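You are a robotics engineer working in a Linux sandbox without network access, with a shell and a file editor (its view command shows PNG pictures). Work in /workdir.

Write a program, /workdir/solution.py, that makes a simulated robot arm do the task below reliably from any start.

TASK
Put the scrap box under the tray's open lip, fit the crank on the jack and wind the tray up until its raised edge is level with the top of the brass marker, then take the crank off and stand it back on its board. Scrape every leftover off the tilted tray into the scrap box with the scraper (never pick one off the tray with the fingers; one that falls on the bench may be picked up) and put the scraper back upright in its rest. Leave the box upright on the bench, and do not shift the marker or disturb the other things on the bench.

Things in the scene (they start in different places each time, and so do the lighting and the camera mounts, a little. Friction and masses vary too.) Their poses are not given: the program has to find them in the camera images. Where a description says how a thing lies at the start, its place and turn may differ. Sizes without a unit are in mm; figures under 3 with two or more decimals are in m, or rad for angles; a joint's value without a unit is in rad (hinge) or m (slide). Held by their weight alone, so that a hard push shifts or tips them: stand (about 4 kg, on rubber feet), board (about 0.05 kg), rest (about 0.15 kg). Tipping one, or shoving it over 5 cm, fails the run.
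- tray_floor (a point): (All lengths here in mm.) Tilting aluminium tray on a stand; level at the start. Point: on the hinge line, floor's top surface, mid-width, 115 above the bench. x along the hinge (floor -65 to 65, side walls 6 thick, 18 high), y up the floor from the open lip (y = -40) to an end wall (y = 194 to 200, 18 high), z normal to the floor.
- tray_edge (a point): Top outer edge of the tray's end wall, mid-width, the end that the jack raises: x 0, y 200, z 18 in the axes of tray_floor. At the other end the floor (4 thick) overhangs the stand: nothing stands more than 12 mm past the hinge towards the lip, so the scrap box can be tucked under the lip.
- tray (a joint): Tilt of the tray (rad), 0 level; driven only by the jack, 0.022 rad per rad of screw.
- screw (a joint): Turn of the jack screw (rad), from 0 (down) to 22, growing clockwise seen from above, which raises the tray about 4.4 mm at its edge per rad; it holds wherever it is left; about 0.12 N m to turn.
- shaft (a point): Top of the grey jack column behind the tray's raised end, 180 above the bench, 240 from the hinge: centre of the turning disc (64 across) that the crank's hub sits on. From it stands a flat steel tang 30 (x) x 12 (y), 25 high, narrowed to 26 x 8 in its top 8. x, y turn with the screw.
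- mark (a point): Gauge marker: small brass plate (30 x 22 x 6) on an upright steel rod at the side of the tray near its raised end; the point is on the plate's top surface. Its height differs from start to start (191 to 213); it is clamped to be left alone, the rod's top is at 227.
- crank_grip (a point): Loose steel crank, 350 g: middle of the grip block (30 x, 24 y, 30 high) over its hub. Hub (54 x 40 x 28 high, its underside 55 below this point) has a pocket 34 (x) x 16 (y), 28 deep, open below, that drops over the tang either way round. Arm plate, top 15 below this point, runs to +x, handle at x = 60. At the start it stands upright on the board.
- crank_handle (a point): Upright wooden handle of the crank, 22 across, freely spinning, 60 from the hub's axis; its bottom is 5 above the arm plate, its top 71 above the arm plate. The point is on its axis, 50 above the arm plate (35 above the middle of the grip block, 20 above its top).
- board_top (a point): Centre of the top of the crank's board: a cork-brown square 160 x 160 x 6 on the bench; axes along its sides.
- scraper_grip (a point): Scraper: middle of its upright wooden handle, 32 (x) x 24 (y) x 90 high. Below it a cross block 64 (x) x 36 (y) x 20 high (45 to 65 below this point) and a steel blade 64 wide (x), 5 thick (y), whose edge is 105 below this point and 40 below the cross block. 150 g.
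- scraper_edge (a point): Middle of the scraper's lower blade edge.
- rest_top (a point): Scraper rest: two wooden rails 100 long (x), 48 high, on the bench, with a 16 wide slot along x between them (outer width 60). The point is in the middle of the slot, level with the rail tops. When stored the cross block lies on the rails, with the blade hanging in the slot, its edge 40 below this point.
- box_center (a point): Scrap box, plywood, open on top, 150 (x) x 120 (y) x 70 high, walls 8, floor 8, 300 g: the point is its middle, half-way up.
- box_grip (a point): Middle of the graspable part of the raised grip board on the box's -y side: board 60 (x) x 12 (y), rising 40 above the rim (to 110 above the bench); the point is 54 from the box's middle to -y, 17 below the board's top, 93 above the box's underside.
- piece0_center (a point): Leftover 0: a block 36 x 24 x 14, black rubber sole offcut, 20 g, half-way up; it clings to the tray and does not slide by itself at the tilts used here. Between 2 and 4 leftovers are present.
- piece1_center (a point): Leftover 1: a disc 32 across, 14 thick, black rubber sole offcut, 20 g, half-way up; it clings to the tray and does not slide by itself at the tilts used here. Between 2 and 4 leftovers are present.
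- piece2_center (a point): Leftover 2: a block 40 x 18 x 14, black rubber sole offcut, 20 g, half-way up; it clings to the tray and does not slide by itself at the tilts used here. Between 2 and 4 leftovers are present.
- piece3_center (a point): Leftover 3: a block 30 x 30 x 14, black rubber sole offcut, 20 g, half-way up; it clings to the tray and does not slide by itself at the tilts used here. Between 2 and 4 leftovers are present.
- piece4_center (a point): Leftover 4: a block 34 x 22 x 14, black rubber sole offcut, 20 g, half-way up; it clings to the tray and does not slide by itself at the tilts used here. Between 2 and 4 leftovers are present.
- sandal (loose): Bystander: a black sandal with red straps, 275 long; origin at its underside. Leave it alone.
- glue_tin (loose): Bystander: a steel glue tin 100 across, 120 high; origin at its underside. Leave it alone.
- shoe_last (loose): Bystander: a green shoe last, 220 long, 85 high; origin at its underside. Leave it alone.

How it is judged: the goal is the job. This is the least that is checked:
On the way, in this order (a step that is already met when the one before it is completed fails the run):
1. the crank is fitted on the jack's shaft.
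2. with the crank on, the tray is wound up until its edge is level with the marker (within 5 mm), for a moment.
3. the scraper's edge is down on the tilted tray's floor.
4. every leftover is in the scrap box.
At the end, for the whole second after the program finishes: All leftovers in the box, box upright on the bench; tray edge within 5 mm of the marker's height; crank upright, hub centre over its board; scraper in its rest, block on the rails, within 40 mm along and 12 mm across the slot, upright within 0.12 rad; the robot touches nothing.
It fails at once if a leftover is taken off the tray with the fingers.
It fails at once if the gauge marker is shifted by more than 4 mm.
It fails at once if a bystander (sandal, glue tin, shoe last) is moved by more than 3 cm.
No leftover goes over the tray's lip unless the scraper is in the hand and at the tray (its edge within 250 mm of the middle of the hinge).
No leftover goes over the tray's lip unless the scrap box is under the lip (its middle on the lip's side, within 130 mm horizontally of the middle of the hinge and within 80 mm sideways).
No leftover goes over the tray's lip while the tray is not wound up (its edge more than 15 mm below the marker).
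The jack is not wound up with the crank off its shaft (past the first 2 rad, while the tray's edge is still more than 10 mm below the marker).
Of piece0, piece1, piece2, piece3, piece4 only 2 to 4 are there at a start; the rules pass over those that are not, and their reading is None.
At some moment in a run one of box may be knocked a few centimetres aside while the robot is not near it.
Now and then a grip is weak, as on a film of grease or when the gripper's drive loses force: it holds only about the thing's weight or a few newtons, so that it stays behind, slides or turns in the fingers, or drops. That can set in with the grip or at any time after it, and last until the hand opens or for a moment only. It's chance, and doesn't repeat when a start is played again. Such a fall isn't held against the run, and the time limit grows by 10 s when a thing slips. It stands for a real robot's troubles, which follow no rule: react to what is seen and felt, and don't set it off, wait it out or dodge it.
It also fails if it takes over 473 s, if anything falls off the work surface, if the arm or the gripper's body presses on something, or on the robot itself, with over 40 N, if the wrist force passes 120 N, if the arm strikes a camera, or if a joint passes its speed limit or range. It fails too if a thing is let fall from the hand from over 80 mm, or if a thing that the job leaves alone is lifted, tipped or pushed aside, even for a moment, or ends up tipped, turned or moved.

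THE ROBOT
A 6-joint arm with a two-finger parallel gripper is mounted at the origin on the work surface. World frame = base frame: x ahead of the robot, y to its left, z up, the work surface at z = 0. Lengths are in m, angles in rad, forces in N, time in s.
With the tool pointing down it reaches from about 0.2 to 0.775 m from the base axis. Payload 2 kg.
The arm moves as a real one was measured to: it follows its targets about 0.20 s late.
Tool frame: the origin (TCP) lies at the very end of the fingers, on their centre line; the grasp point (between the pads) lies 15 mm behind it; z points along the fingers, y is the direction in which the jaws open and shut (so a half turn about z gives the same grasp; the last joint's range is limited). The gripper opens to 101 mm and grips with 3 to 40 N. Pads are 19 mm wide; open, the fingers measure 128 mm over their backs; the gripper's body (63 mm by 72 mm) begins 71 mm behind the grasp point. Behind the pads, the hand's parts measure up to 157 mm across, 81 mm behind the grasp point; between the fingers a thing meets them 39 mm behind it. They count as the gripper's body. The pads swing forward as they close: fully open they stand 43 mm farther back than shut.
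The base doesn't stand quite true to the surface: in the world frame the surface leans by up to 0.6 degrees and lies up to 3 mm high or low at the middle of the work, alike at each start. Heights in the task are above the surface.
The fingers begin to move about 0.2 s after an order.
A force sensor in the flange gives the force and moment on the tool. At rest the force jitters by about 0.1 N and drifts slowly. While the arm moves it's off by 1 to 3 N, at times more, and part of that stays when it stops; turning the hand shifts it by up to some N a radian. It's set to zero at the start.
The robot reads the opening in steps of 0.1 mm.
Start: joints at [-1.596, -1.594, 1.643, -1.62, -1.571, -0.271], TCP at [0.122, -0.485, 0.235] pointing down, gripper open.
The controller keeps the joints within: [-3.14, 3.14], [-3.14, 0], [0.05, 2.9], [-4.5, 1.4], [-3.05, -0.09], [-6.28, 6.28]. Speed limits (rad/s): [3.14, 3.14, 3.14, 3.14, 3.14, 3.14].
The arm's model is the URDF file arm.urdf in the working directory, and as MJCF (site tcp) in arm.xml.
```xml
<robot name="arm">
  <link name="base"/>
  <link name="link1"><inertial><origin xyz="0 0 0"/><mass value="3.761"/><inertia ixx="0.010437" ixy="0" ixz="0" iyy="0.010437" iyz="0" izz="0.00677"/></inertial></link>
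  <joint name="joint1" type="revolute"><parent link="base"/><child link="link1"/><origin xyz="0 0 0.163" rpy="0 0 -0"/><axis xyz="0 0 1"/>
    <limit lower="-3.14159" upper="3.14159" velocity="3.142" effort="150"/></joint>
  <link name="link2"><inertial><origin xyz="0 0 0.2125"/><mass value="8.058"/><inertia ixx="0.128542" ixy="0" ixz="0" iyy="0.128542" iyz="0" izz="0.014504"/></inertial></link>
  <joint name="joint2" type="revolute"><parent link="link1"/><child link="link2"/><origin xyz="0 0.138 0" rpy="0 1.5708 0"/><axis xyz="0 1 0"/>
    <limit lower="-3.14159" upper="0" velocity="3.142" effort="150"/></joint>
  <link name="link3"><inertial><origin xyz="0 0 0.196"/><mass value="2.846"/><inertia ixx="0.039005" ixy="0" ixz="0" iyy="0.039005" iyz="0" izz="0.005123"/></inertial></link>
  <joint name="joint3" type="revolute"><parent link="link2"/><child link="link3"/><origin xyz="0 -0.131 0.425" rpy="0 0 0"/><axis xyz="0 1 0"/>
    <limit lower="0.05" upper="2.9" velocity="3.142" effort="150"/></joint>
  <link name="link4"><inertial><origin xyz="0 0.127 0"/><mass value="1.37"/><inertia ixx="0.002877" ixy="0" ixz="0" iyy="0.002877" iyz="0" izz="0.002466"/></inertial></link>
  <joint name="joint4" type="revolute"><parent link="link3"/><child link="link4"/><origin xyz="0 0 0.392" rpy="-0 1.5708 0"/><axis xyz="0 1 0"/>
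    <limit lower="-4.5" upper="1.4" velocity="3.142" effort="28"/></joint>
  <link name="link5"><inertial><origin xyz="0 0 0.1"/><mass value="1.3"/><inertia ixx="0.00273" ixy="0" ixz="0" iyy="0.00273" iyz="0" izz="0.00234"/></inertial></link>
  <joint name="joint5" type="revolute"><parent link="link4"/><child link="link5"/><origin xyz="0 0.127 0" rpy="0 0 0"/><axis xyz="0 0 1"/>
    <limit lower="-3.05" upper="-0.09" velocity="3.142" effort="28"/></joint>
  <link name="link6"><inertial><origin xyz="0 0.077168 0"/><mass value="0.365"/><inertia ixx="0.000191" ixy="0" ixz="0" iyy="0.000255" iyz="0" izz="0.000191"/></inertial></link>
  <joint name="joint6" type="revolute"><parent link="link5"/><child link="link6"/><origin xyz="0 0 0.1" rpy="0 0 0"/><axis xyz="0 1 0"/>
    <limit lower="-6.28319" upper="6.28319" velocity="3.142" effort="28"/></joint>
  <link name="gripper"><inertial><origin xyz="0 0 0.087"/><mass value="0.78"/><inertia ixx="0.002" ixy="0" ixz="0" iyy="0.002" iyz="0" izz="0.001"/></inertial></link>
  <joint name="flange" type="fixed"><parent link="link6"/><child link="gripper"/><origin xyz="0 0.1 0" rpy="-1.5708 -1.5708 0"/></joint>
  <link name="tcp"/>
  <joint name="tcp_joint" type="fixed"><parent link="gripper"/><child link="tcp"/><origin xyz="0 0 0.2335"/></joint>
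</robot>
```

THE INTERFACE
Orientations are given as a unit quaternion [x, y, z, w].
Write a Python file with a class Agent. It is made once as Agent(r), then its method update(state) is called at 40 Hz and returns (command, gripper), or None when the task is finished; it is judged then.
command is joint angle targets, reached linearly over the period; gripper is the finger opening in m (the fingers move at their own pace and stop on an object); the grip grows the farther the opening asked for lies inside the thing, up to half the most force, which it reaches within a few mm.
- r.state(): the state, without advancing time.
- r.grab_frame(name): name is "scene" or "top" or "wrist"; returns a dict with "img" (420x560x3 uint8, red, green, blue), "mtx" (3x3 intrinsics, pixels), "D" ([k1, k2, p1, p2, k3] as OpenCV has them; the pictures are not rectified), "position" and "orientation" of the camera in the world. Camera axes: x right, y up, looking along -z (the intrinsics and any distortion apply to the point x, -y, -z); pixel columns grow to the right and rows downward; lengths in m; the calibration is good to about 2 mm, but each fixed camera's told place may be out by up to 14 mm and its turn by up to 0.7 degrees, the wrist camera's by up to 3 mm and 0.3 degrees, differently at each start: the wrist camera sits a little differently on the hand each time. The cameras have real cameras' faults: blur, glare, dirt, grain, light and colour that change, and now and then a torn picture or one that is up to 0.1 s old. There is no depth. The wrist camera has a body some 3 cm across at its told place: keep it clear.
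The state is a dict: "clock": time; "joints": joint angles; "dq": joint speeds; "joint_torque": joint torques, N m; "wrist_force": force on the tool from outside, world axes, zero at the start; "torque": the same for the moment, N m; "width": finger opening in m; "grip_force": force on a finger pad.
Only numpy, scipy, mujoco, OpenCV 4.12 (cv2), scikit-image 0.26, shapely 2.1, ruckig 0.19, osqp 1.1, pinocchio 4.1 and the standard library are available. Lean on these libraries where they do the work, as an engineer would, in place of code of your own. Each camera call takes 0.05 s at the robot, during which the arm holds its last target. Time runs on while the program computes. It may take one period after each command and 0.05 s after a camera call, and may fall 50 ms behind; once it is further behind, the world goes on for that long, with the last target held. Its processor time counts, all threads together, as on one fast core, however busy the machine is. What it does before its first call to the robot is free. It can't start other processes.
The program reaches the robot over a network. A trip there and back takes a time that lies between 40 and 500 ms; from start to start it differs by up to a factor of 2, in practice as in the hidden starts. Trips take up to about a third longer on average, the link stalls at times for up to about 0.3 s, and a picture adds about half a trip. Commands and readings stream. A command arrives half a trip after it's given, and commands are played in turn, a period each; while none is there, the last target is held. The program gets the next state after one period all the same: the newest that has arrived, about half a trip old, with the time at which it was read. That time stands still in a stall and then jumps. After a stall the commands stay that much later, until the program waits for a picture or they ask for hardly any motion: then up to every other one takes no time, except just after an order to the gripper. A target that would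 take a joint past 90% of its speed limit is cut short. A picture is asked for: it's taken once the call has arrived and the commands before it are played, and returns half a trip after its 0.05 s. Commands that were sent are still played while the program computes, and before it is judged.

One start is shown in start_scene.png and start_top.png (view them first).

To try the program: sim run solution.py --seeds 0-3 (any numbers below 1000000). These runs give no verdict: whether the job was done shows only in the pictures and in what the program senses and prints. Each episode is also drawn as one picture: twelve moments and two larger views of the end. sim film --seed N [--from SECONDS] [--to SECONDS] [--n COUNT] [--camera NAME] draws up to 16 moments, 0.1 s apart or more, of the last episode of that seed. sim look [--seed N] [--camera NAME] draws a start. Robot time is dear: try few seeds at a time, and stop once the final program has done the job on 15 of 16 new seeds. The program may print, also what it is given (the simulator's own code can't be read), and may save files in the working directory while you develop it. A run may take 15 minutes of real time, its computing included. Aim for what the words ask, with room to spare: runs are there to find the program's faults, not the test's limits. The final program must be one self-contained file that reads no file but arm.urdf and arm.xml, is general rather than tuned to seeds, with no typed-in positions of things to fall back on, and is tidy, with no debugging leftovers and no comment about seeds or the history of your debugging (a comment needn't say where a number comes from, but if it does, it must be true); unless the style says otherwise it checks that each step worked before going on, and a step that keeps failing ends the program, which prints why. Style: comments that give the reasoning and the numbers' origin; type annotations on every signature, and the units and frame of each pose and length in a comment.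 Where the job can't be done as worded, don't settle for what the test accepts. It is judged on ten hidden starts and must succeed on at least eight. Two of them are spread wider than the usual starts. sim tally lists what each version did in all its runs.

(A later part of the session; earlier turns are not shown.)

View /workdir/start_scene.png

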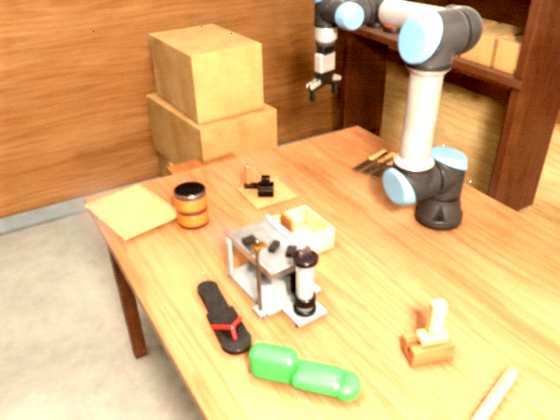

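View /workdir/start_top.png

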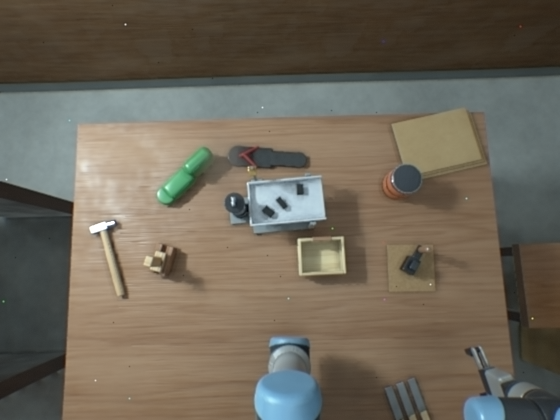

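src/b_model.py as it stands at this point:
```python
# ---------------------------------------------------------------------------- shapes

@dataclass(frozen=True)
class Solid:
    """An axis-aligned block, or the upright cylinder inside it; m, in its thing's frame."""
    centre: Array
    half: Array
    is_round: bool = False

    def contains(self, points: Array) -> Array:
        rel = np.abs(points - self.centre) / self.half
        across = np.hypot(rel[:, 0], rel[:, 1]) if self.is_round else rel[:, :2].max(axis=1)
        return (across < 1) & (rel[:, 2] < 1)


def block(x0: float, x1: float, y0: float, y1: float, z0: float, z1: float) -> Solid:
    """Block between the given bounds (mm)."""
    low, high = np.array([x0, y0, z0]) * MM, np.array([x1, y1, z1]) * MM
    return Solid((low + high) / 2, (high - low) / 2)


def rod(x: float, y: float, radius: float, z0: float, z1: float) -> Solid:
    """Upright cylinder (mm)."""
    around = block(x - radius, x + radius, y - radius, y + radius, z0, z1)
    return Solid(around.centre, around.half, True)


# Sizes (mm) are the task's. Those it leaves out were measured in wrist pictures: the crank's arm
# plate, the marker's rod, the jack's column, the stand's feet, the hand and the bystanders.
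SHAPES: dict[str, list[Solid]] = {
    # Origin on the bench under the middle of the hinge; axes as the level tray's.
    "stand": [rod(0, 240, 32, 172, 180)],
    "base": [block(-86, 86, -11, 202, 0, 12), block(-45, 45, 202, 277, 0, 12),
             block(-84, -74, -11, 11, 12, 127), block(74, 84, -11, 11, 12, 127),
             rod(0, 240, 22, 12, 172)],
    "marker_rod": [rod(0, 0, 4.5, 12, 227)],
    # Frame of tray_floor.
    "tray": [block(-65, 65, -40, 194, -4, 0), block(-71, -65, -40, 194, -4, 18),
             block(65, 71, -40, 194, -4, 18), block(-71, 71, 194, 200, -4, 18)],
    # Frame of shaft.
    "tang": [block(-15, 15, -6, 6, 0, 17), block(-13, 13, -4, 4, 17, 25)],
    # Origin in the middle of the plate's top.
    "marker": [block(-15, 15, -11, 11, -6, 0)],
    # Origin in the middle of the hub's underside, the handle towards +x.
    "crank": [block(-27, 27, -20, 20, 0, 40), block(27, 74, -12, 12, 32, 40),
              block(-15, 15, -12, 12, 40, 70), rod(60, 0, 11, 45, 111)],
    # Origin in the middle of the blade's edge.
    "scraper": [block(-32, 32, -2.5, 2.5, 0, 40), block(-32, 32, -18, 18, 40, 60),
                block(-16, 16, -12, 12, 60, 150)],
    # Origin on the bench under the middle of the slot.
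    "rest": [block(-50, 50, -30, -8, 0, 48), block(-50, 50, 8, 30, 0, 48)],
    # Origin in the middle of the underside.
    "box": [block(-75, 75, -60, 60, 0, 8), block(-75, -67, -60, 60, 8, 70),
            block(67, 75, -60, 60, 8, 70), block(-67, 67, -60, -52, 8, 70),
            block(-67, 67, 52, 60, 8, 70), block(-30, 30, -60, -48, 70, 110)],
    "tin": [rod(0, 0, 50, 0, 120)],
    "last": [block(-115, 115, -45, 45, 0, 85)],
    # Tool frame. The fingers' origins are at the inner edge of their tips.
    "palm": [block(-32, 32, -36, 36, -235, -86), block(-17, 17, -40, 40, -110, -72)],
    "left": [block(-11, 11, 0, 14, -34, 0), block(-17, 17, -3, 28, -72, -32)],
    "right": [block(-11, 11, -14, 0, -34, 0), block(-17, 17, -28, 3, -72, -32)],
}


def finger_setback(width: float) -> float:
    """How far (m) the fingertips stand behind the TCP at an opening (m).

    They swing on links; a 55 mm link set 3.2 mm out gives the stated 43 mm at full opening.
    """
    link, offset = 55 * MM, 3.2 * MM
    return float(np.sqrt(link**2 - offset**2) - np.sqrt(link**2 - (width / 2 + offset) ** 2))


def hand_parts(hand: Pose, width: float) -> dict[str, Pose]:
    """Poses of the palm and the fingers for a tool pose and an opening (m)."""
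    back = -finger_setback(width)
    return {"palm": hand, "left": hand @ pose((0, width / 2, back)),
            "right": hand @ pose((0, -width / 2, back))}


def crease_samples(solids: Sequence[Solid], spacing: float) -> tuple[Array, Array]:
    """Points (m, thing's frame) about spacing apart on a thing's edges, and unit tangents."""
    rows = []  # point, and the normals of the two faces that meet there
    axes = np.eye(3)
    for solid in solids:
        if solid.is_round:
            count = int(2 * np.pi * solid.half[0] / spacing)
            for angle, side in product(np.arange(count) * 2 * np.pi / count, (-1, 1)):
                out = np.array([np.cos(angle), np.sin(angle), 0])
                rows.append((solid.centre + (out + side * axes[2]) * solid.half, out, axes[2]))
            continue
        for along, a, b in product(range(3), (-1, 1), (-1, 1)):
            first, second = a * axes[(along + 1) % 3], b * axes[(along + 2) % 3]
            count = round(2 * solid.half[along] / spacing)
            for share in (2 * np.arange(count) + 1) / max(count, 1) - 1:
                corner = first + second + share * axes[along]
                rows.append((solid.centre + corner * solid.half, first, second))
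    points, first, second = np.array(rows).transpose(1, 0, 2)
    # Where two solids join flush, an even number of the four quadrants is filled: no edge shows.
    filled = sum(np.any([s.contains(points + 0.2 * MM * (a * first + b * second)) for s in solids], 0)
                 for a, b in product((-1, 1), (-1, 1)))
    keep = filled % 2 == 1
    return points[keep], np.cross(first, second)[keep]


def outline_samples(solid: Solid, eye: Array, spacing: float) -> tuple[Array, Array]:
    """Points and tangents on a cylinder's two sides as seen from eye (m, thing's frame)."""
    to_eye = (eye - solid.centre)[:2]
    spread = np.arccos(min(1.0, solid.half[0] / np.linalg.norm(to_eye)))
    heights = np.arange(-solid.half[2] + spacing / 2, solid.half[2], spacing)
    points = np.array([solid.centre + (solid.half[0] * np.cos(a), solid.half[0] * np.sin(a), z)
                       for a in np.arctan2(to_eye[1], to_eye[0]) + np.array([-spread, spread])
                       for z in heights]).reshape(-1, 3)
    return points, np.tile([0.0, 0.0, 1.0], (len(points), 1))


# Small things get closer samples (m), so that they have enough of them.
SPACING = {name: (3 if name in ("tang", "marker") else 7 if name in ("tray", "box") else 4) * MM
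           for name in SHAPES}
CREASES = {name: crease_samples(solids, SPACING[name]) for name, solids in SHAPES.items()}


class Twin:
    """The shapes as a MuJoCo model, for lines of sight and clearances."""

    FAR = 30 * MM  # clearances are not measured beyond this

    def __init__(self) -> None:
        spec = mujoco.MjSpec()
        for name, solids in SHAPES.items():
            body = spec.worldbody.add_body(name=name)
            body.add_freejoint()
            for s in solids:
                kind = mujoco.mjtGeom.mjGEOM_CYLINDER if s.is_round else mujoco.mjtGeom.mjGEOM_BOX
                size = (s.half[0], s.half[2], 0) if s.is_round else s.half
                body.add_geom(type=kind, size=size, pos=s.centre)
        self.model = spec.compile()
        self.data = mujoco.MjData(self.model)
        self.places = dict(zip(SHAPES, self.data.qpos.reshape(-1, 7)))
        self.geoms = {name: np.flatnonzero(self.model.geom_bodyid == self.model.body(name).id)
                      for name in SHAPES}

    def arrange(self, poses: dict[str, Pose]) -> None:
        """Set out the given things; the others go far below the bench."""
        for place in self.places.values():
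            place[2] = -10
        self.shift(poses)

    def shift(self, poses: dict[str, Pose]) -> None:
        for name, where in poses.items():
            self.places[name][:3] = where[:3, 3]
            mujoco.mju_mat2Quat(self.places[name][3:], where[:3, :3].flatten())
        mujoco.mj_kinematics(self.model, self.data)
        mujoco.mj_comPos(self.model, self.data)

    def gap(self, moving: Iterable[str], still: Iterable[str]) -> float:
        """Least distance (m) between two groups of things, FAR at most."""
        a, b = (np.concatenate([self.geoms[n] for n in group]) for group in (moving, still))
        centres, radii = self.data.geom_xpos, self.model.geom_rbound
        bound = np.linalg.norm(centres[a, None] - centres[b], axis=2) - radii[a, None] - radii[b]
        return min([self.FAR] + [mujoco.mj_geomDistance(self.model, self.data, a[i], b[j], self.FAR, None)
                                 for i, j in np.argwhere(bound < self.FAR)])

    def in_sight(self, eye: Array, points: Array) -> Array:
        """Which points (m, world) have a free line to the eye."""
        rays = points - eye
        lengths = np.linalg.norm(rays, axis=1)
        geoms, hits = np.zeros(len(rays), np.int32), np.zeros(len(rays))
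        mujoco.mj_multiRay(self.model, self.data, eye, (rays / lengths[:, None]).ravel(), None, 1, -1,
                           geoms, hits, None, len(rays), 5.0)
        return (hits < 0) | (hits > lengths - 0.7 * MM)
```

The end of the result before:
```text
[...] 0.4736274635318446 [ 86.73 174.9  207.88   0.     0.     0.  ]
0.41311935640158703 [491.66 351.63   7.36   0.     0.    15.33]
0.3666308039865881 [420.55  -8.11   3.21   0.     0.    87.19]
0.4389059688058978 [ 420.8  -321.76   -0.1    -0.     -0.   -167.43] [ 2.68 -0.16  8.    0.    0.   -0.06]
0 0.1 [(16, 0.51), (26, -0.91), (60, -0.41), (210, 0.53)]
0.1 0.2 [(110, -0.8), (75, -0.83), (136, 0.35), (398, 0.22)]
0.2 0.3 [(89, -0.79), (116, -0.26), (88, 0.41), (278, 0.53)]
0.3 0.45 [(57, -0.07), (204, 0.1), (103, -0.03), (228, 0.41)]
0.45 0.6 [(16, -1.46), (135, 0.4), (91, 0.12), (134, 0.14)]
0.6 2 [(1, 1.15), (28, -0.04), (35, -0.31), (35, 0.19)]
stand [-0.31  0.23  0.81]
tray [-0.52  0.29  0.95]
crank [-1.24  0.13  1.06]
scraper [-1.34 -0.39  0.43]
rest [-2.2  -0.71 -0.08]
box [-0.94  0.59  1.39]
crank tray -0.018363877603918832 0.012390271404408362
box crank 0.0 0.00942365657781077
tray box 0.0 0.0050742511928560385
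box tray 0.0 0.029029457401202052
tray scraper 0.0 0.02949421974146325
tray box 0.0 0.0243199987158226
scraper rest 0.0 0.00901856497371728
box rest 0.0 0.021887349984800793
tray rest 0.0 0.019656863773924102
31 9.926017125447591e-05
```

```bash
cd /workdir; python - <<'E'
p='src/b_model.py';s=open(p).read()
a=s.index('    def contains');b=s.index('def block')
s=s[:a]+'''    def distance(self, points: Array) -> Array:
        """Distance (m) of points from the solid, negative inside it."""
        rel = np.abs(points - self.centre)
        if self.is_round:
            over = np.stack([np.hypot(rel[:, 0], rel[:, 1]), rel[:, 2]], axis=1) - self.half[1:]
        else:
            over = rel - self.half
        return np.linalg.norm(np.maximum(over, 0), axis=1) + np.minimum(over.max(axis=1), 0)


'''+s[b:]
s=s.replace('''    filled = sum(np.any([s.contains(points + 0.2 * MM * (a * first + b * second)) for s in solids], 0)
                 for a, b in product((-1, 1), (-1, 1)))
''','''    quadrants = [points + 0.2 * MM * (a * first + b * second) for a, b in product((-1, 1), (-1, 1))]
    filled = sum(np.any([s.distance(q) < 0 for s in solids], axis=0) for q in quadrants)
''')
a=s.index('class Twin');b=s.index('    def in_sight')
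s=s[:a]+'''def probe_points(solids: Sequence[Solid]) -> Array:
    """Points (m, thing's frame) on its edges and its cylinders' sides, for clearances."""
    sides = [outline_samples(s, s.centre + (np.cos(a), np.sin(a), 0), 10 * MM)[0]
             for s in solids if s.is_round for a in np.arange(6) * np.pi / 6]
    return np.vstack([crease_samples(solids, 8 * MM)[0], *sides])


PROBES = {name: probe_points(solids) for name, solids in SHAPES.items()}
BOUNDS = {name: Solid((p.max(axis=0) + p.min(axis=0)) / 2, np.ptp(p, axis=0) / 2 + 4 * MM)
          for name, p in PROBES.items()}
FAR = 30 * MM  # clearances are not measured beyond this


def clearance(moving: dict[str, Pose], still: dict[str, Pose]) -> float:
    """Least distance (m) between two groups of things at the given poses, FAR at most."""
    least = FAR
    for (a, at_a), (b, at_b) in product(moving.items(), still.items()):
        apart = np.linalg.norm(apply(at_a, BOUNDS[a].centre) - apply(at_b, BOUNDS[b].centre))
        if apart > least + np.linalg.norm(BOUNDS[a].half) + np.linalg.norm(BOUNDS[b].half):
            continue
        for source, target, between in ((a, b, inv(at_b) @ at_a), (b, a, inv(at_a) @ at_b)):
            points = apply(between, PROBES[source])
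            near = points[np.all(np.abs(points - BOUNDS[target].centre) < BOUNDS[target].half + least, 1)]
            if len(near):
                least = min(least, *(s.distance(near).min() for s in SHAPES[target]))
    return least


class Twin:
    """The shapes as a MuJoCo model, for lines of sight."""

    def __init__(self) -> None:
        spec = mujoco.MjSpec()
        for name, solids in SHAPES.items():
            body = spec.worldbody.add_body(name=name, mocap=True)
            for s in solids:
                kind = mujoco.mjtGeom.mjGEOM_CYLINDER if s.is_round else mujoco.mjtGeom.mjGEOM_BOX
                size = (s.half[0], s.half[2], 0) if s.is_round else s.half
                body.add_geom(type=kind, size=size, pos=s.centre)
        self.model = spec.compile()
        self.data = mujoco.MjData(self.model)

    def arrange(self, poses: dict[str, Pose]) -> None:
        """Set out the given things; the others go far below the bench."""
        for i, name in enumerate(SHAPES):
            where = poses[name] if name in poses else pose((0, 0, -10))
            self.data.mocap_pos[i] = where[:3, 3]
            mujoco.mju_mat2Quat(self.data.mocap_quat[i], where[:3, :3].flatten())
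        mujoco.mj_kinematics(self.model, self.data)
        mujoco.mj_comPos(self.model, self.data)

'''+s[b:]
open(p,'w').write(s)
E
cat > src/d_arm.py <<'E'
# ---------------------------------------------------------------------------- arm

class Slipped(Exception):
    """The thing in the hand is no longer as it was gripped."""


class Unreachable(Failure):
    """A pose or path outside what the arm can do."""


OPEN = 0.101  # m, the widest opening
JOINT_LOW = np.array([-3.1, -3.1, 0.25, -4.4, -2.95, -6.1])  # rad; inside the controller's limits,
JOINT_HIGH = np.array([3.1, -0.05, 2.85, 1.3, -0.2, 6.1])  # and off the stretched elbow
JOINT_SPEED = 1.9  # rad/s, 60% of the limit
JOINT_ACCELERATION = 4.0  # rad/s^2


class Line:
    """A straight tool path: even shift, even swing of the tool axis, even spin about it."""

    def __init__(self, start: Pose, goal: Pose, extra_spin: float = 0.0) -> None:
        self.start, self.shift = start, goal[:3, 3] - start[:3, 3]
        between = inv(start) @ goal
        spin = np.arctan2(between[1, 0] - between[0, 1], between[0, 0] + between[1, 1])
        self.swing = turn_of(between @ pose(rotvec=(0, 0, -spin)))
        self.spin = spin + extra_spin
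        self.length = float(np.linalg.norm(self.shift))
        # m: roughly how far the outermost part of the hand or its load travels
        self.sweep = self.length + 0.13 * abs(self.spin) + 0.2 * float(np.linalg.norm(self.swing))

    def __call__(self, share: float) -> Pose:
        out = self.start @ pose(rotvec=share * self.swing) @ pose(rotvec=(0, 0, share * self.spin))
        out[:3, 3] += share * self.shift
        return out


def progress(speed: float, acceleration: float) -> Array:
    """Shares from 0 to 1, one per period, within a speed (1/s) and an acceleration (1/s^2)."""
    wanted, course = InputParameter(1), Trajectory(1)
    wanted.target_position = [1.0]
    wanted.max_velocity, wanted.max_acceleration = [speed], [acceleration]
    wanted.max_jerk = [acceleration / 0.15]
    Ruckig(1).calculate(wanted, course)
    count = int(np.ceil(course.duration / PERIOD))
    return np.array([course.at_time(t)[0][0] for t in np.linspace(0, course.duration, count + 1)[1:]])


class Arm:
    """Targets for the arm and the fingers, and the moves that change them."""

    def __init__(self, robot: Any) -> None:
        self.robot = robot
        self.model = mujoco.MjModel.from_xml_path("arm.xml")
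        self.data = mujoco.MjData(self.model)
        self.state: dict[str, Any] = robot.state()
        self.joints = np.array(self.state["joints"], float)
        self.hand: Pose = self.forward(self.joints)  # the target, which the arm follows late
        self.opening = OPEN
        self.held_width: float | None = None  # m, watched while something is held
        self.lens: Pose = np.eye(4)  # the wrist camera in the tool frame; set by each picture

    def forward(self, joints: Array) -> Pose:
        self.data.qpos[:] = joints
        mujoco.mj_kinematics(self.model, self.data)
        out = np.eye(4)
        out[:3, :3], out[:3, 3] = self.data.site_xmat[0].reshape(3, 3), self.data.site_xpos[0]
        return out

    def solve(self, goal: Pose, joints: Array) -> Array:
        """Joint angles for a tool pose, by Newton steps from nearby ones."""
        jac, joints = np.zeros((6, 6)), joints.copy()
        for _ in range(25):
            now = self.forward(joints)
            turn = cv2.Rodrigues(goal[:3, :3] @ now[:3, :3].T)[0].ravel()
            error = np.concatenate([goal[:3, 3] - now[:3, 3], turn])
            if np.abs(error).max() < 2e-5:
                if np.all((joints > JOINT_LOW) & (joints < JOINT_HIGH)):
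                    return joints
                break
            mujoco.mj_comPos(self.model, self.data)
            mujoco.mj_jacSite(self.model, self.data, jac[:3], jac[3:], 0)
            joints += np.clip(np.linalg.solve(jac, error), -0.4, 0.4)
        raise Unreachable(f"the arm cannot reach {np.round(goal[:3, 3], 3)}")

    def trace(self, path: Callable[[float], Pose], joints: Array, count: int = 12) -> Array:
        """Joint angles at count + 1 even places along a path that begins at the given ones."""
        out = [joints]
        for share in np.linspace(0, 1, count + 1)[1:]:
            out.append(self.solve(path(share), out[-1]))
        return np.array(out)

    @staticmethod
    def line(start: Pose, goal: Pose, joints: Array) -> Line:
        """The straight path, spinning the long way round if the last joint would run out."""
        short = Line(start, goal)
        slew = wrap(np.arctan2(goal[1, 3], goal[0, 3]) - np.arctan2(start[1, 3], start[0, 3]))
        last = joints[5] + short.spin + slew
        return Line(start, goal, -2 * np.pi * np.sign(last)) if abs(last) > 5.5 else short

    def measured(self) -> Pose:
        return self.forward(self.state["joints"])

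    def tick(self, hand: Pose | None = None) -> Step:
        """One control period. A thing that falls or twists shows as a change of the opening."""
        if hand is not None:
            self.joints, self.hand = self.solve(hand, self.joints), hand
        yield
        if self.held_width is not None and abs(self.state["width"] - self.held_width) > 2.5 * MM:
            self.held_width = None
            raise Slipped(f"the opening changed to {self.state['width'] / MM:.0f} mm")

    def wait(self, seconds: float) -> Step:
        for _ in range(round(seconds / PERIOD)):
            yield from self.tick()

    def settle(self) -> Step:
        """Wait until the readings, which come late, show the arm at its target (2 s at most)."""
        for _ in range(80):
            yield from self.tick()
            if np.abs(self.state["joints"] - self.joints).max() < 4e-4:
                return

    def force(self) -> Step:
        """The wrist force (N, world axes) at rest, averaged over 0.15 s."""
        yield from self.settle()
        readings = []
        for _ in range(6):
            yield from self.tick()
            readings.append(self.state["wrist_force"])
        return np.mean(readings, axis=0)

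    def shares(self, path: Line, speed: float, acceleration: float) -> Array:
        rate = max(np.abs(np.diff(self.trace(path, self.joints), axis=0)).max() * 12, 1e-3)
        length = max(path.length, 1e-4)
        gentle = min(1.0, acceleration)  # a gentle move is gentle in its turning too
        return progress(min(speed / length, JOINT_SPEED * gentle**0.5 / rate),
                        min(acceleration / length, JOINT_ACCELERATION * gentle / rate))

    def move(self, goal: Pose, speed: float = 0.4, acceleration: float = 1.0) -> Step:
        """Go straight to a tool pose, within a speed (m/s) and an acceleration (m/s^2)."""
        path = self.line(self.hand, goal, self.joints)
        if path.sweep > 1e-5:
            for share in self.shares(path, speed, acceleration):
                yield from self.tick(path(share))

    def feel(self, goal: Pose, speed: float, limit: float) -> Step:
        """Go straight towards a tool pose until the force changes by limit (N).

        Returns whether it did. The news comes up to a second late, so the arm then goes back to
        where the force was read. The sensor's offset changes as the hand turns, so it is taken anew.
        """
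        rest = yield from self.force()
        path = Line(self.hand, goal)
        for share in [*self.shares(path, speed, 0.3), *[1.0] * 60]:
            yield from self.tick(path(share))
            if np.linalg.norm(self.state["wrist_force"] - rest) > limit:
                back = self.hand.copy()
                back[:3, 3] = self.measured()[:3, 3]
                yield from self.move(back, 0.05)
                return True
            if share == 1.0 and np.abs(self.state["joints"] - self.joints).max() < 3e-4:
                break
        return False

    def open(self, width: float) -> Step:
        """Set the opening (m) and wait until it is read back (3 s at most)."""
        self.held_width, self.opening = None, width
        for _ in range(120):
            yield from self.tick()
            if abs(self.state["width"] - width) < 3 * MM:
                return

    def close_on(self, width: float) -> Step:
        """Grip something width (m) thick; returns whether the fingers stopped on such a thing."""
        self.opening = max(0.0, width - 12 * MM)  # well past where the grip reaches its full force
        before, recent = self.state["width"], deque(maxlen=14)
        for _ in range(140):
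            yield from self.tick()
            recent.append(self.state["width"])
            squeezing = self.state["grip_force"] > 1 or recent[-1] < self.opening + MM
            if len(recent) == 14 and np.ptp(recent) < 0.3 * MM and recent[-1] < before - MM and squeezing:
                break
        if abs(recent[-1] - width) > 3 * MM:
            return False
        self.held_width = recent[-1]
        return True

    def picture(self) -> Step:
        """A wrist picture. It is taken when the commands are played, so only the lag is waited out."""
        yield from self.wait(0.45)
        view = make_view(self.robot.grab_frame("wrist"), self.hand, self.robot.state()["width"])
        self.lens = inv(self.hand) @ view.camera
        yield from self.tick()
        return view

    def aimed(self, point: Sequence[float], distance: float, yaw: float, pitch: float = 0.0) -> Pose:
        """Tool pose that puts a point (m) a distance (m) away, in the picture's free upper part."""
        hand = hand_down((0, 0, 0), yaw, pitch)
        hand[:3, 3] = point - apply(hand @ self.lens, np.array([0, -0.12, 1]) * distance)
        return hand


E
cat > src/e_job.py <<'E'
# ---------------------------------------------------------------------------- the job

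WORK_AREA = (0.25, 0.78, -0.55, 0.55)  # x0, x1, y0, y1 (m, world): the reach ahead of the robot
HINGE = pose((0, 0, 115 * MM))  # the level tray in the stand's frame
SHAFT = pose((0, 240 * MM, 180 * MM))  # in the stand's frame
TRAY_EDGE = np.array([0, 200, 18]) * MM  # in the tray's frame
TILT_PER_TURN = 0.022  # rad of tray per rad of screw
CRANK_RADIUS = 60 * MM
# The box under the lip, in the stand's frame: 6 mm clear of the stand, which reaches y = -12.
BOX_PLACE = pose((0, -78 * MM, 0))
FLIP = pose(rotvec=(np.pi, 0, 0))
HALF_TURN = pose(rotvec=(0, 0, np.pi))


@dataclass(frozen=True)
class Grip:
    hand: Pose  # the tool in the thing's frame
    width: float  # m, the thing's thickness between the pads
    opening: float  # m, on the way in and out


GRIPS = {
    # Fingertips 8 mm above the rim; a narrow opening, since the tray may stand close by.
    "box": Grip(pose((0, -54 * MM, 78 * MM)) @ FLIP, 12 * MM, 32 * MM),
    # Fingertips 5 mm above the arm plate; the camera is on the handle's side and sees it well.
    "crank": Grip(pose((0, 0, 43 * MM)) @ FLIP, 24 * MM, 48 * MM),
    # The handle's top stays 9 mm short of the palm. The pads face the way the blade pushes.
    "scraper": Grip(pose((0, 0, 105 * MM)) @ FLIP, 24 * MM, 48 * MM),
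}
HANDLE_GRIP = Grip(pose((CRANK_RADIUS, 0, 77 * MM)) @ FLIP, 22 * MM, 46 * MM)


class Job:
    def __init__(self, arm: Arm) -> None:
        self.arm, self.scene = arm, Scene()
        self.held: str | None = None
        self.crank_home: Pose = np.eye(4)  # where it stood on its board
        self.stand_views: list[View] = []

    def say(self, text: str) -> None:
        print(f"[{self.arm.state['clock']:5.1f} s] {text}")

    def run(self) -> Step:
        yield from self.survey()
        yield from self.measure_stand()
        yield from self.place_box()
        yield from self.fit_crank()
        yield from self.wind()
        yield from self.stow_crank()
        yield from self.place_box()
        yield from self.scrape()
        yield from self.stow_scraper()
        yield from self.arm.move(raised(self.arm.hand, 0.05))
        yield from self.arm.settle()
        self.say("done")

    # ------------------------------------------------------------------------ getting about

    def gap(self, hand: Pose, width: float, still: dict[str, Pose]) -> float:
        moving = hand_parts(hand, width)
        if self.held:
            moving[self.held] = hand @ self.scene.local[self.held]
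        return clearance(moving, still)

    def obstacles(self) -> dict[str, Pose]:
        return {n: self.scene.world(n) for n in self.scene.local if n in SHAPES and n != self.held}

    def route(self, endings: Sequence[Sequence[Pose]], heights: Sequence[float]) -> list[Pose]:
        """Tool poses that lead clear of everything to one of the endings, and through it.

        The way rises to a height (m, of the TCP), crosses there, directly or round one corner,
        and comes down. The first height that works is taken.
        """
        arm, still, margin = self.arm, self.obstacles(), 12 * MM
        width = arm.held_width or arm.opening
        ends = [(p[:3, 3], self.gap(p, width, still)) for p in (arm.hand, endings[0][-1])]

        def roomy(hand: Pose) -> float:
            """Spare room (m). Where the start or the goal is tight, the margin grows from there."""
            need = min(margin, *(g - MM + 0.05 * np.linalg.norm(hand[:3, 3] - p) for p, g in ends))
            return self.gap(hand, width, still) - need

        def clear(way: Sequence[Pose], joints: Array) -> Array | None:
            """The joint angles at the end of the way, or None if it is blocked."""
            for start, goal in zip(way, way[1:]):
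                path, share = arm.line(start, goal, joints), 0.0
                while share < 1:
                    if (spare := roomy(path(share))) < 0:
                        return None
                    share += (spare + 6 * MM) / max(path.sweep, MM)
                try:
                    joints = arm.trace(path, joints, 6)[-1]
                except Unreachable:
                    return None
            return joints

        for height in heights:
            top = raised(arm.hand, max(0.0, height - arm.hand[2, 3]))
            if (joints := clear([arm.hand, top], arm.joints)) is None:
                continue
            tails = [[raised(e[0], max(0.0, height - e[0][2, 3])), *e] for e in endings]
            tails = [t for t in tails if all(roomy(p) >= 0 for p in t)]
            ways = [[top, *tail] for tail in tails]
            # Corners lie on the robot's side of the direct way, where the bench is freest.
            for back, tail, share, turned in product((0.04, 0.08, 0.13), tails if self.held else (),
                                                     (0.5, 0.0, 1.0), (0.5, 0.0, 1.0)):
                direct = arm.line(top, tail[0], joints)
                corner = direct(turned)
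                corner[:3, 3] = direct(share)[:3, 3] - (back, 0, 0)
                ways.append([top, corner, *tail])
            for way in ways:
                if roomy(way[1]) >= 0 and clear(way, joints) is not None:
                    return way
        raise Unreachable(f"no clear way to {np.round(endings[0][-1][:3, 3], 3)}")

    def follow(self, way: Sequence[Pose]) -> Step:
        for goal in way:  # a load is carried gently, so that it does not swing in the fingers
            yield from self.arm.move(goal, *((0.3, 0.6) if self.held else (0.45, 1.2)))

    def go(self, goal: Pose) -> Step:
        low = min(self.arm.hand[2, 3], goal[2, 3])
        yield from self.follow(self.route([[goal]], np.arange(low, 0.5, 0.04)))

    def look(self, point: Sequence[float], distance: float, yaw: float, pitch: float = 0.0) -> Step:
        """A picture of a point (m, world), from farther off or more from above if need be."""
        for farther, share in product((0, 0.04, 0.09, 0.15), (1.0, 0.5)):
            goal = self.arm.aimed(point, distance + farther, yaw, pitch * share)
            if self.gap(goal, self.arm.held_width or self.arm.opening, self.obstacles()) < 20 * MM:
                continue
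            try:
                yield from self.go(goal)
            except Unreachable:
                continue
            return (yield from self.arm.picture())
        raise Failure(f"no place from which to look at {np.round(point, 3)}")

    # ------------------------------------------------------------------------ finding things

    def find(self, views: Sequence[View], parts: dict[str, Pose], area: Sequence[float]) -> float:
        """Search an area for an assembly, named by its first part; returns the best place's support."""
        scene, (name, *others) = self.scene, parts
        for other in others:
            scene.put(other, parts[other], name)
        tried = []
        for place in scene.candidates(views, parts, area, 8):
            scene.put(name, place @ parts[name])
            tried.append((scene.fit(views, {name: ON_BENCH}, (3, 2, 2, 1.5), others), scene.local[name]))
        tried.sort(key=lambda t: -t[0])
        scene.put(name, tried[0][1])
        self.say(f"{name} at {np.round(tried[0][1][:3, 3], 3)} {yaw_of(tried[0][1]):.2f}, support {[round(t[0], 2) for t in tried[:4]]}")
        return tried[0][0]

    def survey(self) -> Step:
        """Find everything roughly, from three pictures high above the work area."""
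        arm, scene, views = self.arm, self.scene, []
        yield from arm.move(raised(arm.hand, 0.1))
        for y in (-0.24, 0.0, 0.24):
            yield from arm.move(hand_down((0.53, y, 0.43), np.pi, -0.15), 0.5, 1.2)
            views.append((yield from arm.picture()))
        self.find(views, {"stand": pose(), "tray": HINGE, "base": pose()}, WORK_AREA)
        scene.put("tang", SHAFT, "stand")
        self.find(views, {"box": pose()}, WORK_AREA)
        self.find(views, {"crank": pose((0, 0, 6 * MM))}, WORK_AREA)
        self.find(views, {"rest": pose(), "scraper": pose((0, 0, 8 * MM))}, WORK_AREA)
        scene.put("scraper", scene.world("scraper"))
        self.find(views, {"tin": pose()}, WORK_AREA)
        self.survey_views = views

    def measure_stand(self) -> Step:
        """Measure stand, tang and marker from four sides; that also shows how the camera sits."""
        scene, views = self.scene, []
        stand = scene.world("stand")
        for side, pitch in ((1, 0.3), (2, 0.3), (3, 0.3), (4, 0.0)):
            views.append((yield from self.look(apply(stand, (0.03, 0.19, 0.19)), 0.29,
                                               yaw_of(stand) + side * np.pi / 2, pitch)))
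        support = scene.fit(views + self.survey_views, {"stand": STAND_FREE, "mount": MOUNT_FREE}, also=["tray", "tang"])
        self.scan(views, "tang", [SHAFT @ pose(rotvec=(0, 0, a)) for a in np.arange(-15, 15) * np.pi / 30])
        scene.fit(views, {"tang": (0.001, 0.001, 0, 0, 0, 0.1)}, (2, 1.5, 1.5))
        scene.put("marker", pose(), "stand")
        self.scan(views, "marker", [pose(np.array([x, 175, z]) * MM) for x in (87, -87) for z in range(186, 220, 3)])
        marker = scene.fit(views, {"marker": (0.005, 0.005, 0.005, 0, 0, 0)}, (3, 2, 2, 1.5, 1.5))
        x, y, _ = scene.local["marker"][:3, 3]
        scene.put("marker_rod", pose((x + np.sign(x) * 5 * MM, y, 0)), "stand")
        self.stand_views = views
        self.say(f"stand {support:.2f} {show(scene.local['stand'])} mount {show(scene.local['mount'])} tang {show(scene.local['tang'])} marker {marker:.2f} {show(scene.local['marker'])}")

    def scan(self, views: Sequence[View], name: str, options: Sequence[Pose]) -> None:
        """Put a thing at the option (in its parent's frame) that the pictures support best."""
        def support(option: Pose) -> float:
            self.scene.local[name] = option
            return self.scene.support(views, [name])
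        self.scene.local[name] = max(options, key=support)

    def nearest(self, hand: Pose) -> Pose:
        """Of a tool pose and its half turn, the one with the less turning from here."""
        return min((hand, hand @ HALF_TURN), key=lambda h: abs(Line(self.arm.hand, h).spin))

    # ------------------------------------------------------------------------ gripping

    def take(self, name: str, hand: Pose, grip: Grip) -> Step:
        arm = self.arm
        arm.opening = grip.opening
        yield from self.go(hand @ pose((0, 0, -55 * MM)))
        yield from arm.open(grip.opening)
        yield from arm.move(hand, 0.1, 0.5)
        if not (yield from arm.close_on(grip.width)):
            raise Failure(f"missed the {name}: {arm.state['width']}")
        # The jaws have centred the thing between them.
        inside = inv(hand) @ self.scene.world(name)
        self.say(f"took {name} w {arm.state['width']:.4f} f {arm.state['grip_force']:.1f}")
        self.scene.put(name, inside, "hand")
        self.held = name

    def release(self, opening: float) -> Step:
        self.scene.put(self.held, self.scene.world(self.held, self.arm.hand))
        self.held = None
        yield from self.arm.open(opening)
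        yield from self.arm.move(self.arm.hand @ pose((0, 0, -55 * MM)), 0.15, 0.6)

    def hand_for(self, where: Pose) -> Pose:
        """The tool pose that brings the held thing to a pose."""
        return where @ inv(self.scene.local[self.held])

    def check_in_hand(self) -> Step:
        view = yield from self.arm.picture()
        before = self.scene.local[self.held]
        s0 = self.scene.support([view], [self.held])
        s = self.scene.fit([view], {self.held: IN_FINGERS})
        self.say(f"in hand {self.held} {s0:.2f} {s:.2f} {show(inv(before) @ self.scene.local[self.held])}")
        self.scene.local[self.held] = before

    def set_down(self, where: Pose) -> Step:
        """Lower the held thing from just above a pose until it bears."""
        hand = self.hand_for(where)
        yield from self.arm.move(raised(hand, 4 * MM), 0.08, 0.4)
        hit = yield from self.arm.feel(raised(hand, -5 * MM), 0.004, 3.0)
        self.say(f"set down {hit} at {(self.arm.hand[2, 3] - hand[2, 3]) / MM:.1f}")

    # ------------------------------------------------------------------------ box

    def study_box(self) -> Step:
        scene = self.scene
        box = scene.world("box")
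        self.arm.opening = OPEN
        yaw = yaw_of(self.nearest(box @ FLIP))
        view = yield from self.look(apply(box, (0, -0.01, 0.06)), 0.34, yaw)
        x, y = box[:2, 3]
        self.find([view], {"box": pose()}, (x - 0.07, x + 0.07, y - 0.07, y + 0.07))
        off = inv(scene.world("stand") @ BOX_PLACE) @ scene.world("box")
        self.say(f"box off {show(off)}")
        return abs(off[0, 3]) < 6 * MM and abs(off[1, 3]) < 7 * MM and abs(yaw_of(off)) < 0.08

    def place_box(self) -> Step:
        scene, arm = self.scene, self.arm
        for _ in range(4):
            if (yield from self.study_box()):
                return
            yield from self.take("box", self.nearest(scene.world("box") @ GRIPS["box"].hand), GRIPS["box"])
            place = scene.world("stand") @ BOX_PLACE
            lift = 15 * MM
            entries = [(-0.07, -0.012), (0, -0.04), (-0.11, -0.012), (-0.05, -0.045), (-0.16, -0.012)]
            endings = [[self.hand_for(place @ pose((x, y, lift))), self.hand_for(raised(place, lift))] for x, y in entries]
            yield from self.follow(self.route(endings, endings[0][1][2, 3] + np.array([0, 0.05, 0.12, 0.17])))
            yield from self.set_down(place)
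            yield from self.release(GRIPS["box"].opening)
        raise Failure("the box would not stay under the lip")

    # ------------------------------------------------------------------------ crank

    def study(self, name: str, height: float, yaw: float, free: dict[str, Sequence[float]]) -> Step:
        """Fit things to two close pictures of one, the second from the side (yaw) it is gripped from."""
        self.arm.opening = OPEN
        point = apply(self.scene.world(name), (0, 0, height))
        first = yaw + np.copysign(np.pi / 2, wrap(yaw_of(self.arm.hand) - yaw))
        views = []
        for heading in (first, yaw):
            views.append((yield from self.look(point, 0.27, heading)))
        support = self.scene.fit(views, free)
        self.say(f"studied {name} {support:.2f} {show(self.scene.world(name))}")
        return views

    def fit_crank(self) -> Step:
        scene, arm = self.scene, self.arm
        yield from self.study("crank", 0.05, yaw_of(scene.world("crank")), {"crank": ON_BENCH})
        self.crank_home = scene.world("crank")
        yield from self.take("crank", self.crank_home @ GRIPS["crank"].hand, GRIPS["crank"])
        yield from arm.move(raised(arm.hand, 0.02), 0.1, 0.4)
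        yield from self.check_in_hand()
        seat = self.nearest(self.hand_for(scene.world("tang")))
        yield from self.go(raised(seat, 40 * MM))
        yield from self.check_in_hand()
        yield from arm.move(raised(seat, 30 * MM), 0.05)
        hit = yield from arm.feel(raised(seat, 5 * MM), 0.008, 5.0)
        self.say(f"insert hit {hit} {(arm.hand[2, 3] - seat[2, 3]) / MM:.1f}")
        if hit:
            raise Failure("blocked")
        yield from self.set_down(seat @ scene.local["crank"])
        yield from self.release(GRIPS["crank"].opening)

    def edge_shortfall(self) -> float:
        """How far (m) the tray's edge is below the marker's top."""
        return self.scene.local["marker"][2, 3] - apply(self.scene.local["tray"], TRAY_EDGE)[2]

    def wind(self) -> Step:
        scene, arm = self.scene, self.arm
        for _ in range(4):
            if abs(self.edge_shortfall()) < 1.5 * MM:
                return
            rise = scene.local["marker"][2, 3] - HINGE[2, 3]
            tilt = np.arcsin(rise / np.linalg.norm(TRAY_EDGE)) - np.arctan2(TRAY_EDGE[2], TRAY_EDGE[1])
            turn = (tilt - turn_of(scene.local["tray"])[0]) / TILT_PER_TURN
            turn += np.sign(turn) * 0.14  # the pocket's play: a 30 x 12 tang turns that far in 16 mm
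            crank = scene.world("crank")
            start = crank @ HANDLE_GRIP.hand
            arm.opening = HANDLE_GRIP.opening
            yield from self.go(raised(start, 50 * MM))
            yield from arm.move(start, 0.1, 0.5)
            if not (yield from arm.close_on(HANDLE_GRIP.width)):
                raise Failure("missed the handle")
            shaft = scene.world("stand") @ SHAFT
            handle = apply(inv(shaft), start[:3, 3])
            self.say(f"winding {turn:.2f}")
            for share in progress(1.3 / abs(turn), 1.5 / abs(turn)):
                turned = pose(rotvec=(0, 0, -share * turn))
                hand = start.copy()
                hand[:3, 3] = apply(shaft @ turned, handle)
                yield from arm.tick(hand)
            yield from arm.settle()
            self.say("wound")
            scene.put("crank", shaft @ turned @ inv(shaft) @ crank)
            scene.local["tang"] = turned_tang = SHAFT @ turned @ inv(SHAFT) @ scene.local["tang"]
            scene.local["tray"] = HINGE @ pose(rotvec=(tilt, 0, 0))
            yield from arm.open(HANDLE_GRIP.opening)
            yield from arm.move(raised(arm.hand, 50 * MM), 0.15, 0.6)
            arm.opening = OPEN
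            stand, views = scene.world("stand"), []
            for side in (2, 3):
                views.append((yield from self.look(apply(stand, (0.02, 0.15, 0.19)), 0.33, yaw_of(stand) + side * np.pi / 2, 0.35)))
            s = scene.fit(views, {"tray": (0, 0, 0, 0.03, 0, 0)})
            scene.fit(views, {"crank": ON_BENCH})
            self.say(f"tray {s:.2f} short {self.edge_shortfall() / MM:.1f} crank {show(inv(shaft) @ scene.world('crank'))}")
            scene.fit(views + self.stand_views, {"marker": (0.005, 0.005, 0.005, 0, 0, 0)}, (2, 1.5, 1.5))
            self.say(f"marker {show(scene.local['marker'])}")
        raise Failure("the tray's edge would not come level with the marker")

    def stow_crank(self) -> Step:
        scene, arm = self.scene, self.arm
        yield from self.study("crank", 0.05, yaw_of(scene.world("crank")), {"crank": ON_BENCH})
        yield from self.take("crank", scene.world("crank") @ GRIPS["crank"].hand, GRIPS["crank"])
        hit = yield from arm.feel(raised(arm.hand, 40 * MM), 0.02, 15.0)
        self.say(f"off {hit}")
        yield from self.check_in_hand()
        home = pose(self.crank_home[:3, 3], (0, 0, yaw_of(self.crank_home)))
        yield from self.go(raised(self.hand_for(home), 20 * MM))
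        yield from self.set_down(home)
        yield from self.release(GRIPS["crank"].opening)

    # ------------------------------------------------------------------------ scraper

    def scrape(self) -> Step:
        scene, arm = self.scene, self.arm
        stand = scene.world("stand")
        yield from self.look(apply(stand, (0, 0.05, 0.13)), 0.36, yaw_of(stand) + np.pi)
        yaw = yaw_of(self.nearest(scene.world("scraper") @ FLIP))
        yield from self.study("scraper", 0.08, yaw, {"rest": ON_BENCH, "scraper": ON_BENCH})
        yield from self.take("scraper", self.nearest(scene.world("scraper") @ GRIPS["scraper"].hand), GRIPS["scraper"])
        yield from arm.move(raised(arm.hand, 0.06), 0.1, 0.4)
        yield from self.check_in_hand()
        tray = scene.world("tray")
        for lane in (-0.029, 0.029):
            def blade(y: float, z: float) -> Pose:
                return self.nearest(self.hand_for(tray @ pose((lane, y, z))))
            yield from self.look(apply(stand, (0.04, 0.0, 0.13)), 0.40, yaw_of(stand) + np.pi)
            yield from self.go(blade(0.186, 0.04))
            yield from self.check_in_hand()
            yield from arm.move(blade(0.186, 0.005), 0.06, 0.4)
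            hit = yield from arm.feel(blade(0.186, -0.005), 0.002, 2.0)
            z = (inv(tray) @ scene.world("scraper", arm.hand))[2, 3]
            self.say(f"floor {hit} {z / MM:.1f}")
            yield from arm.move(blade(-0.04, z + 0.0005), 0.05, 0.3)
            self.say("pushed")
            yield from arm.move(blade(-0.04, 0.04), 0.1, 0.5)
        yield from self.look(apply(stand, (0.04, 0.0, 0.13)), 0.40, yaw_of(stand) + np.pi)

    def stow_scraper(self) -> Step:
        scene, arm = self.scene, self.arm
        slot = scene.world("rest") @ pose((0, 0, 8 * MM))
        hand = self.nearest(self.hand_for(slot))
        yield from self.go(raised(hand, 60 * MM))
        yield from self.check_in_hand()
        yield from self.set_down(hand @ scene.local["scraper"])
        yield from self.release(GRIPS["scraper"].opening)


def show(T):
    return np.round(np.r_[T[:3, 3] * 1e3, np.degrees(turn_of(T))], 1).tolist()


E
cat > src/f_agent.py <<'E'
class Agent:
    def __init__(self, r: Any) -> None:
        cv2.setNumThreads(1)  # all threads' time counts, so more of them gain nothing
        self.arm = Arm(r)
        self.job = Job(self.arm)
        self.steps = self.job.run()

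    def update(self, state: dict[str, Any]) -> tuple[Array, float] | None:
        """Joint targets (rad) and the finger opening (m); None when the job is over."""
        self.arm.state = state
        try:
            next(self.steps)
        except StopIteration:
            return None
        except Failure as failure:
            self.job.say(f"stopped: {failure}")
            return None
        return self.arm.joints, self.arm.opening
E
cat > dev/tail.py <<'E'


# ---- dev recorder
import pickle, copy, traceback, os
_Agent = Agent
class _Rec:
    def __init__(s, r, a): s.r, s.a = r, a
    def state(s): return s.r.state()
    def grab_frame(s, n):
        f = s.r.grab_frame(n); a = s.a
        if a.key is None: a.key = 'dev/rec/%s.pkl' % os.urandom(3).hex(); a.fh = open(a.key, 'wb'); print('REC', a.key)
        st = s.r.state()
        a.dump(('frame', dict(f, cam=n, hand=a.arm.hand, width=st['width'], t=st['clock'], local=dict(a.job.scene.local), parent=dict(a.job.scene.parent))))
        return f
class Agent(_Agent):
    def __init__(s, r):
        s.key = None; s.log = []
        super().__init__(_Rec(r, s))
    def dump(s, x):
        pickle.dump(x, s.fh); s.fh.flush()
    def update(s, st):
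        try: out = super().update(st)
        except Exception: print(traceback.format_exc()); out = None
        s.log.append(np.r_[st['clock'], st['joints'], st['wrist_force'], st['torque'], st['width'], st['grip_force'], s.arm.joints, s.arm.opening])
        if s.key and (out is None or len(s.log) >= 40):
            s.dump(('log', np.array(s.log))); s.log = []
            if out is None: s.dump(('end', dict(local=s.job.scene.local, parent=s.job.scene.parent)))
        return out
E
cat > build.sh <<'E'
cd /workdir; cat src/*.py > solution.py; cat solution.py dev/tail.py > dev/run.py
E
mv build.sh dev/; mkdir -p dev/rec; sh dev/build.sh; time sim run dev/run.py --seeds 1
```

```text
seed 1: ran (65.99 s, 8.12 s of it while the program computed)
  peaks (forces smoothed over 0.04 s; joint_speed as a share of its limit): {'wrist_N': 19.32, 'joint_speed': 0.59}
  printed:
    REC dev/rec/3c5cdc.pkl
    [  8.2 s] stand at [ 0.63  -0.085 -0.002] 0.15, support [0.35, 0.23, 0.23, 0.22]
    [  8.2 s] box at [0.427 0.048 0.002] 1.76, support [0.44, 0.42, 0.26, 0.25]
    [  8.2 s] crank at [0.424 0.457 0.006] -1.40, support [0.29, 0.27, 0.26, 0.26]
    [  8.2 s] rest at [ 0.43   0.418 -0.   ] -0.11, support [0.37, 0.37, 0.12, 0.11]
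    [  8.2 s] tin at [ 0.697 -0.402  0.001] -0.21, support [0.42, 0.41, 0.41, 0.41]
    [ 25.1 s] stand 0.48 [625.1, -83.6, -0.6, -0.2, 0.1, 7.7] mount [1.2, -0.8, -1.0, 0.1, 0.1, 0.4] tang [0.3, 240.0, 180.0, 0.0, 0.0, -2.0] marker 0.55 [86.2, 175.2, 198.4, 0.0, 0.0, 0.0]
    [ 28.0 s] box at [0.425 0.051 0.001] 1.75, support [0.4, 0.34, 0.28, 0.26]
    [ 28.0 s] box off [-179.9, 237.8, 2.2, 0.0, -0.2, 92.4]
    [ 31.3 s] took box w 0.0116 f 18.1
    [ 39.5 s] set down True at 1.4
    [ 43.1 s] box at [ 0.607 -0.198 -0.001] 0.11, support [0.39, 0.38, 0.18, 0.14]
    [ 43.1 s] box off [-32.9, -32.8, -0.5, 0.2, -0.1, -1.1]
    [ 46.4 s] took box w 0.0116 f 18.7
    [ 52.0 s] set down True at -0.5
    [ 55.4 s] box at [ 0.637 -0.166 -0.002] 0.15, support [0.27, 0.25, 0.21, 0.18]
    [ 55.4 s] box off [0.8, -5.2, -1.6, 0.2, -0.1, 0.6]
    [ 61.2 s] studied crank 0.07 [425.3, 457.3, 5.8, 0.0, 0.0, -84.6]
    [ 64.3 s] stopped: missed the crank: 0.011968
seed 1 drawn, picture: /workdir/pics/film_4_1.png
1 run

real	1m37.343s
user	0m0.044s
sys	0m0.014s
```

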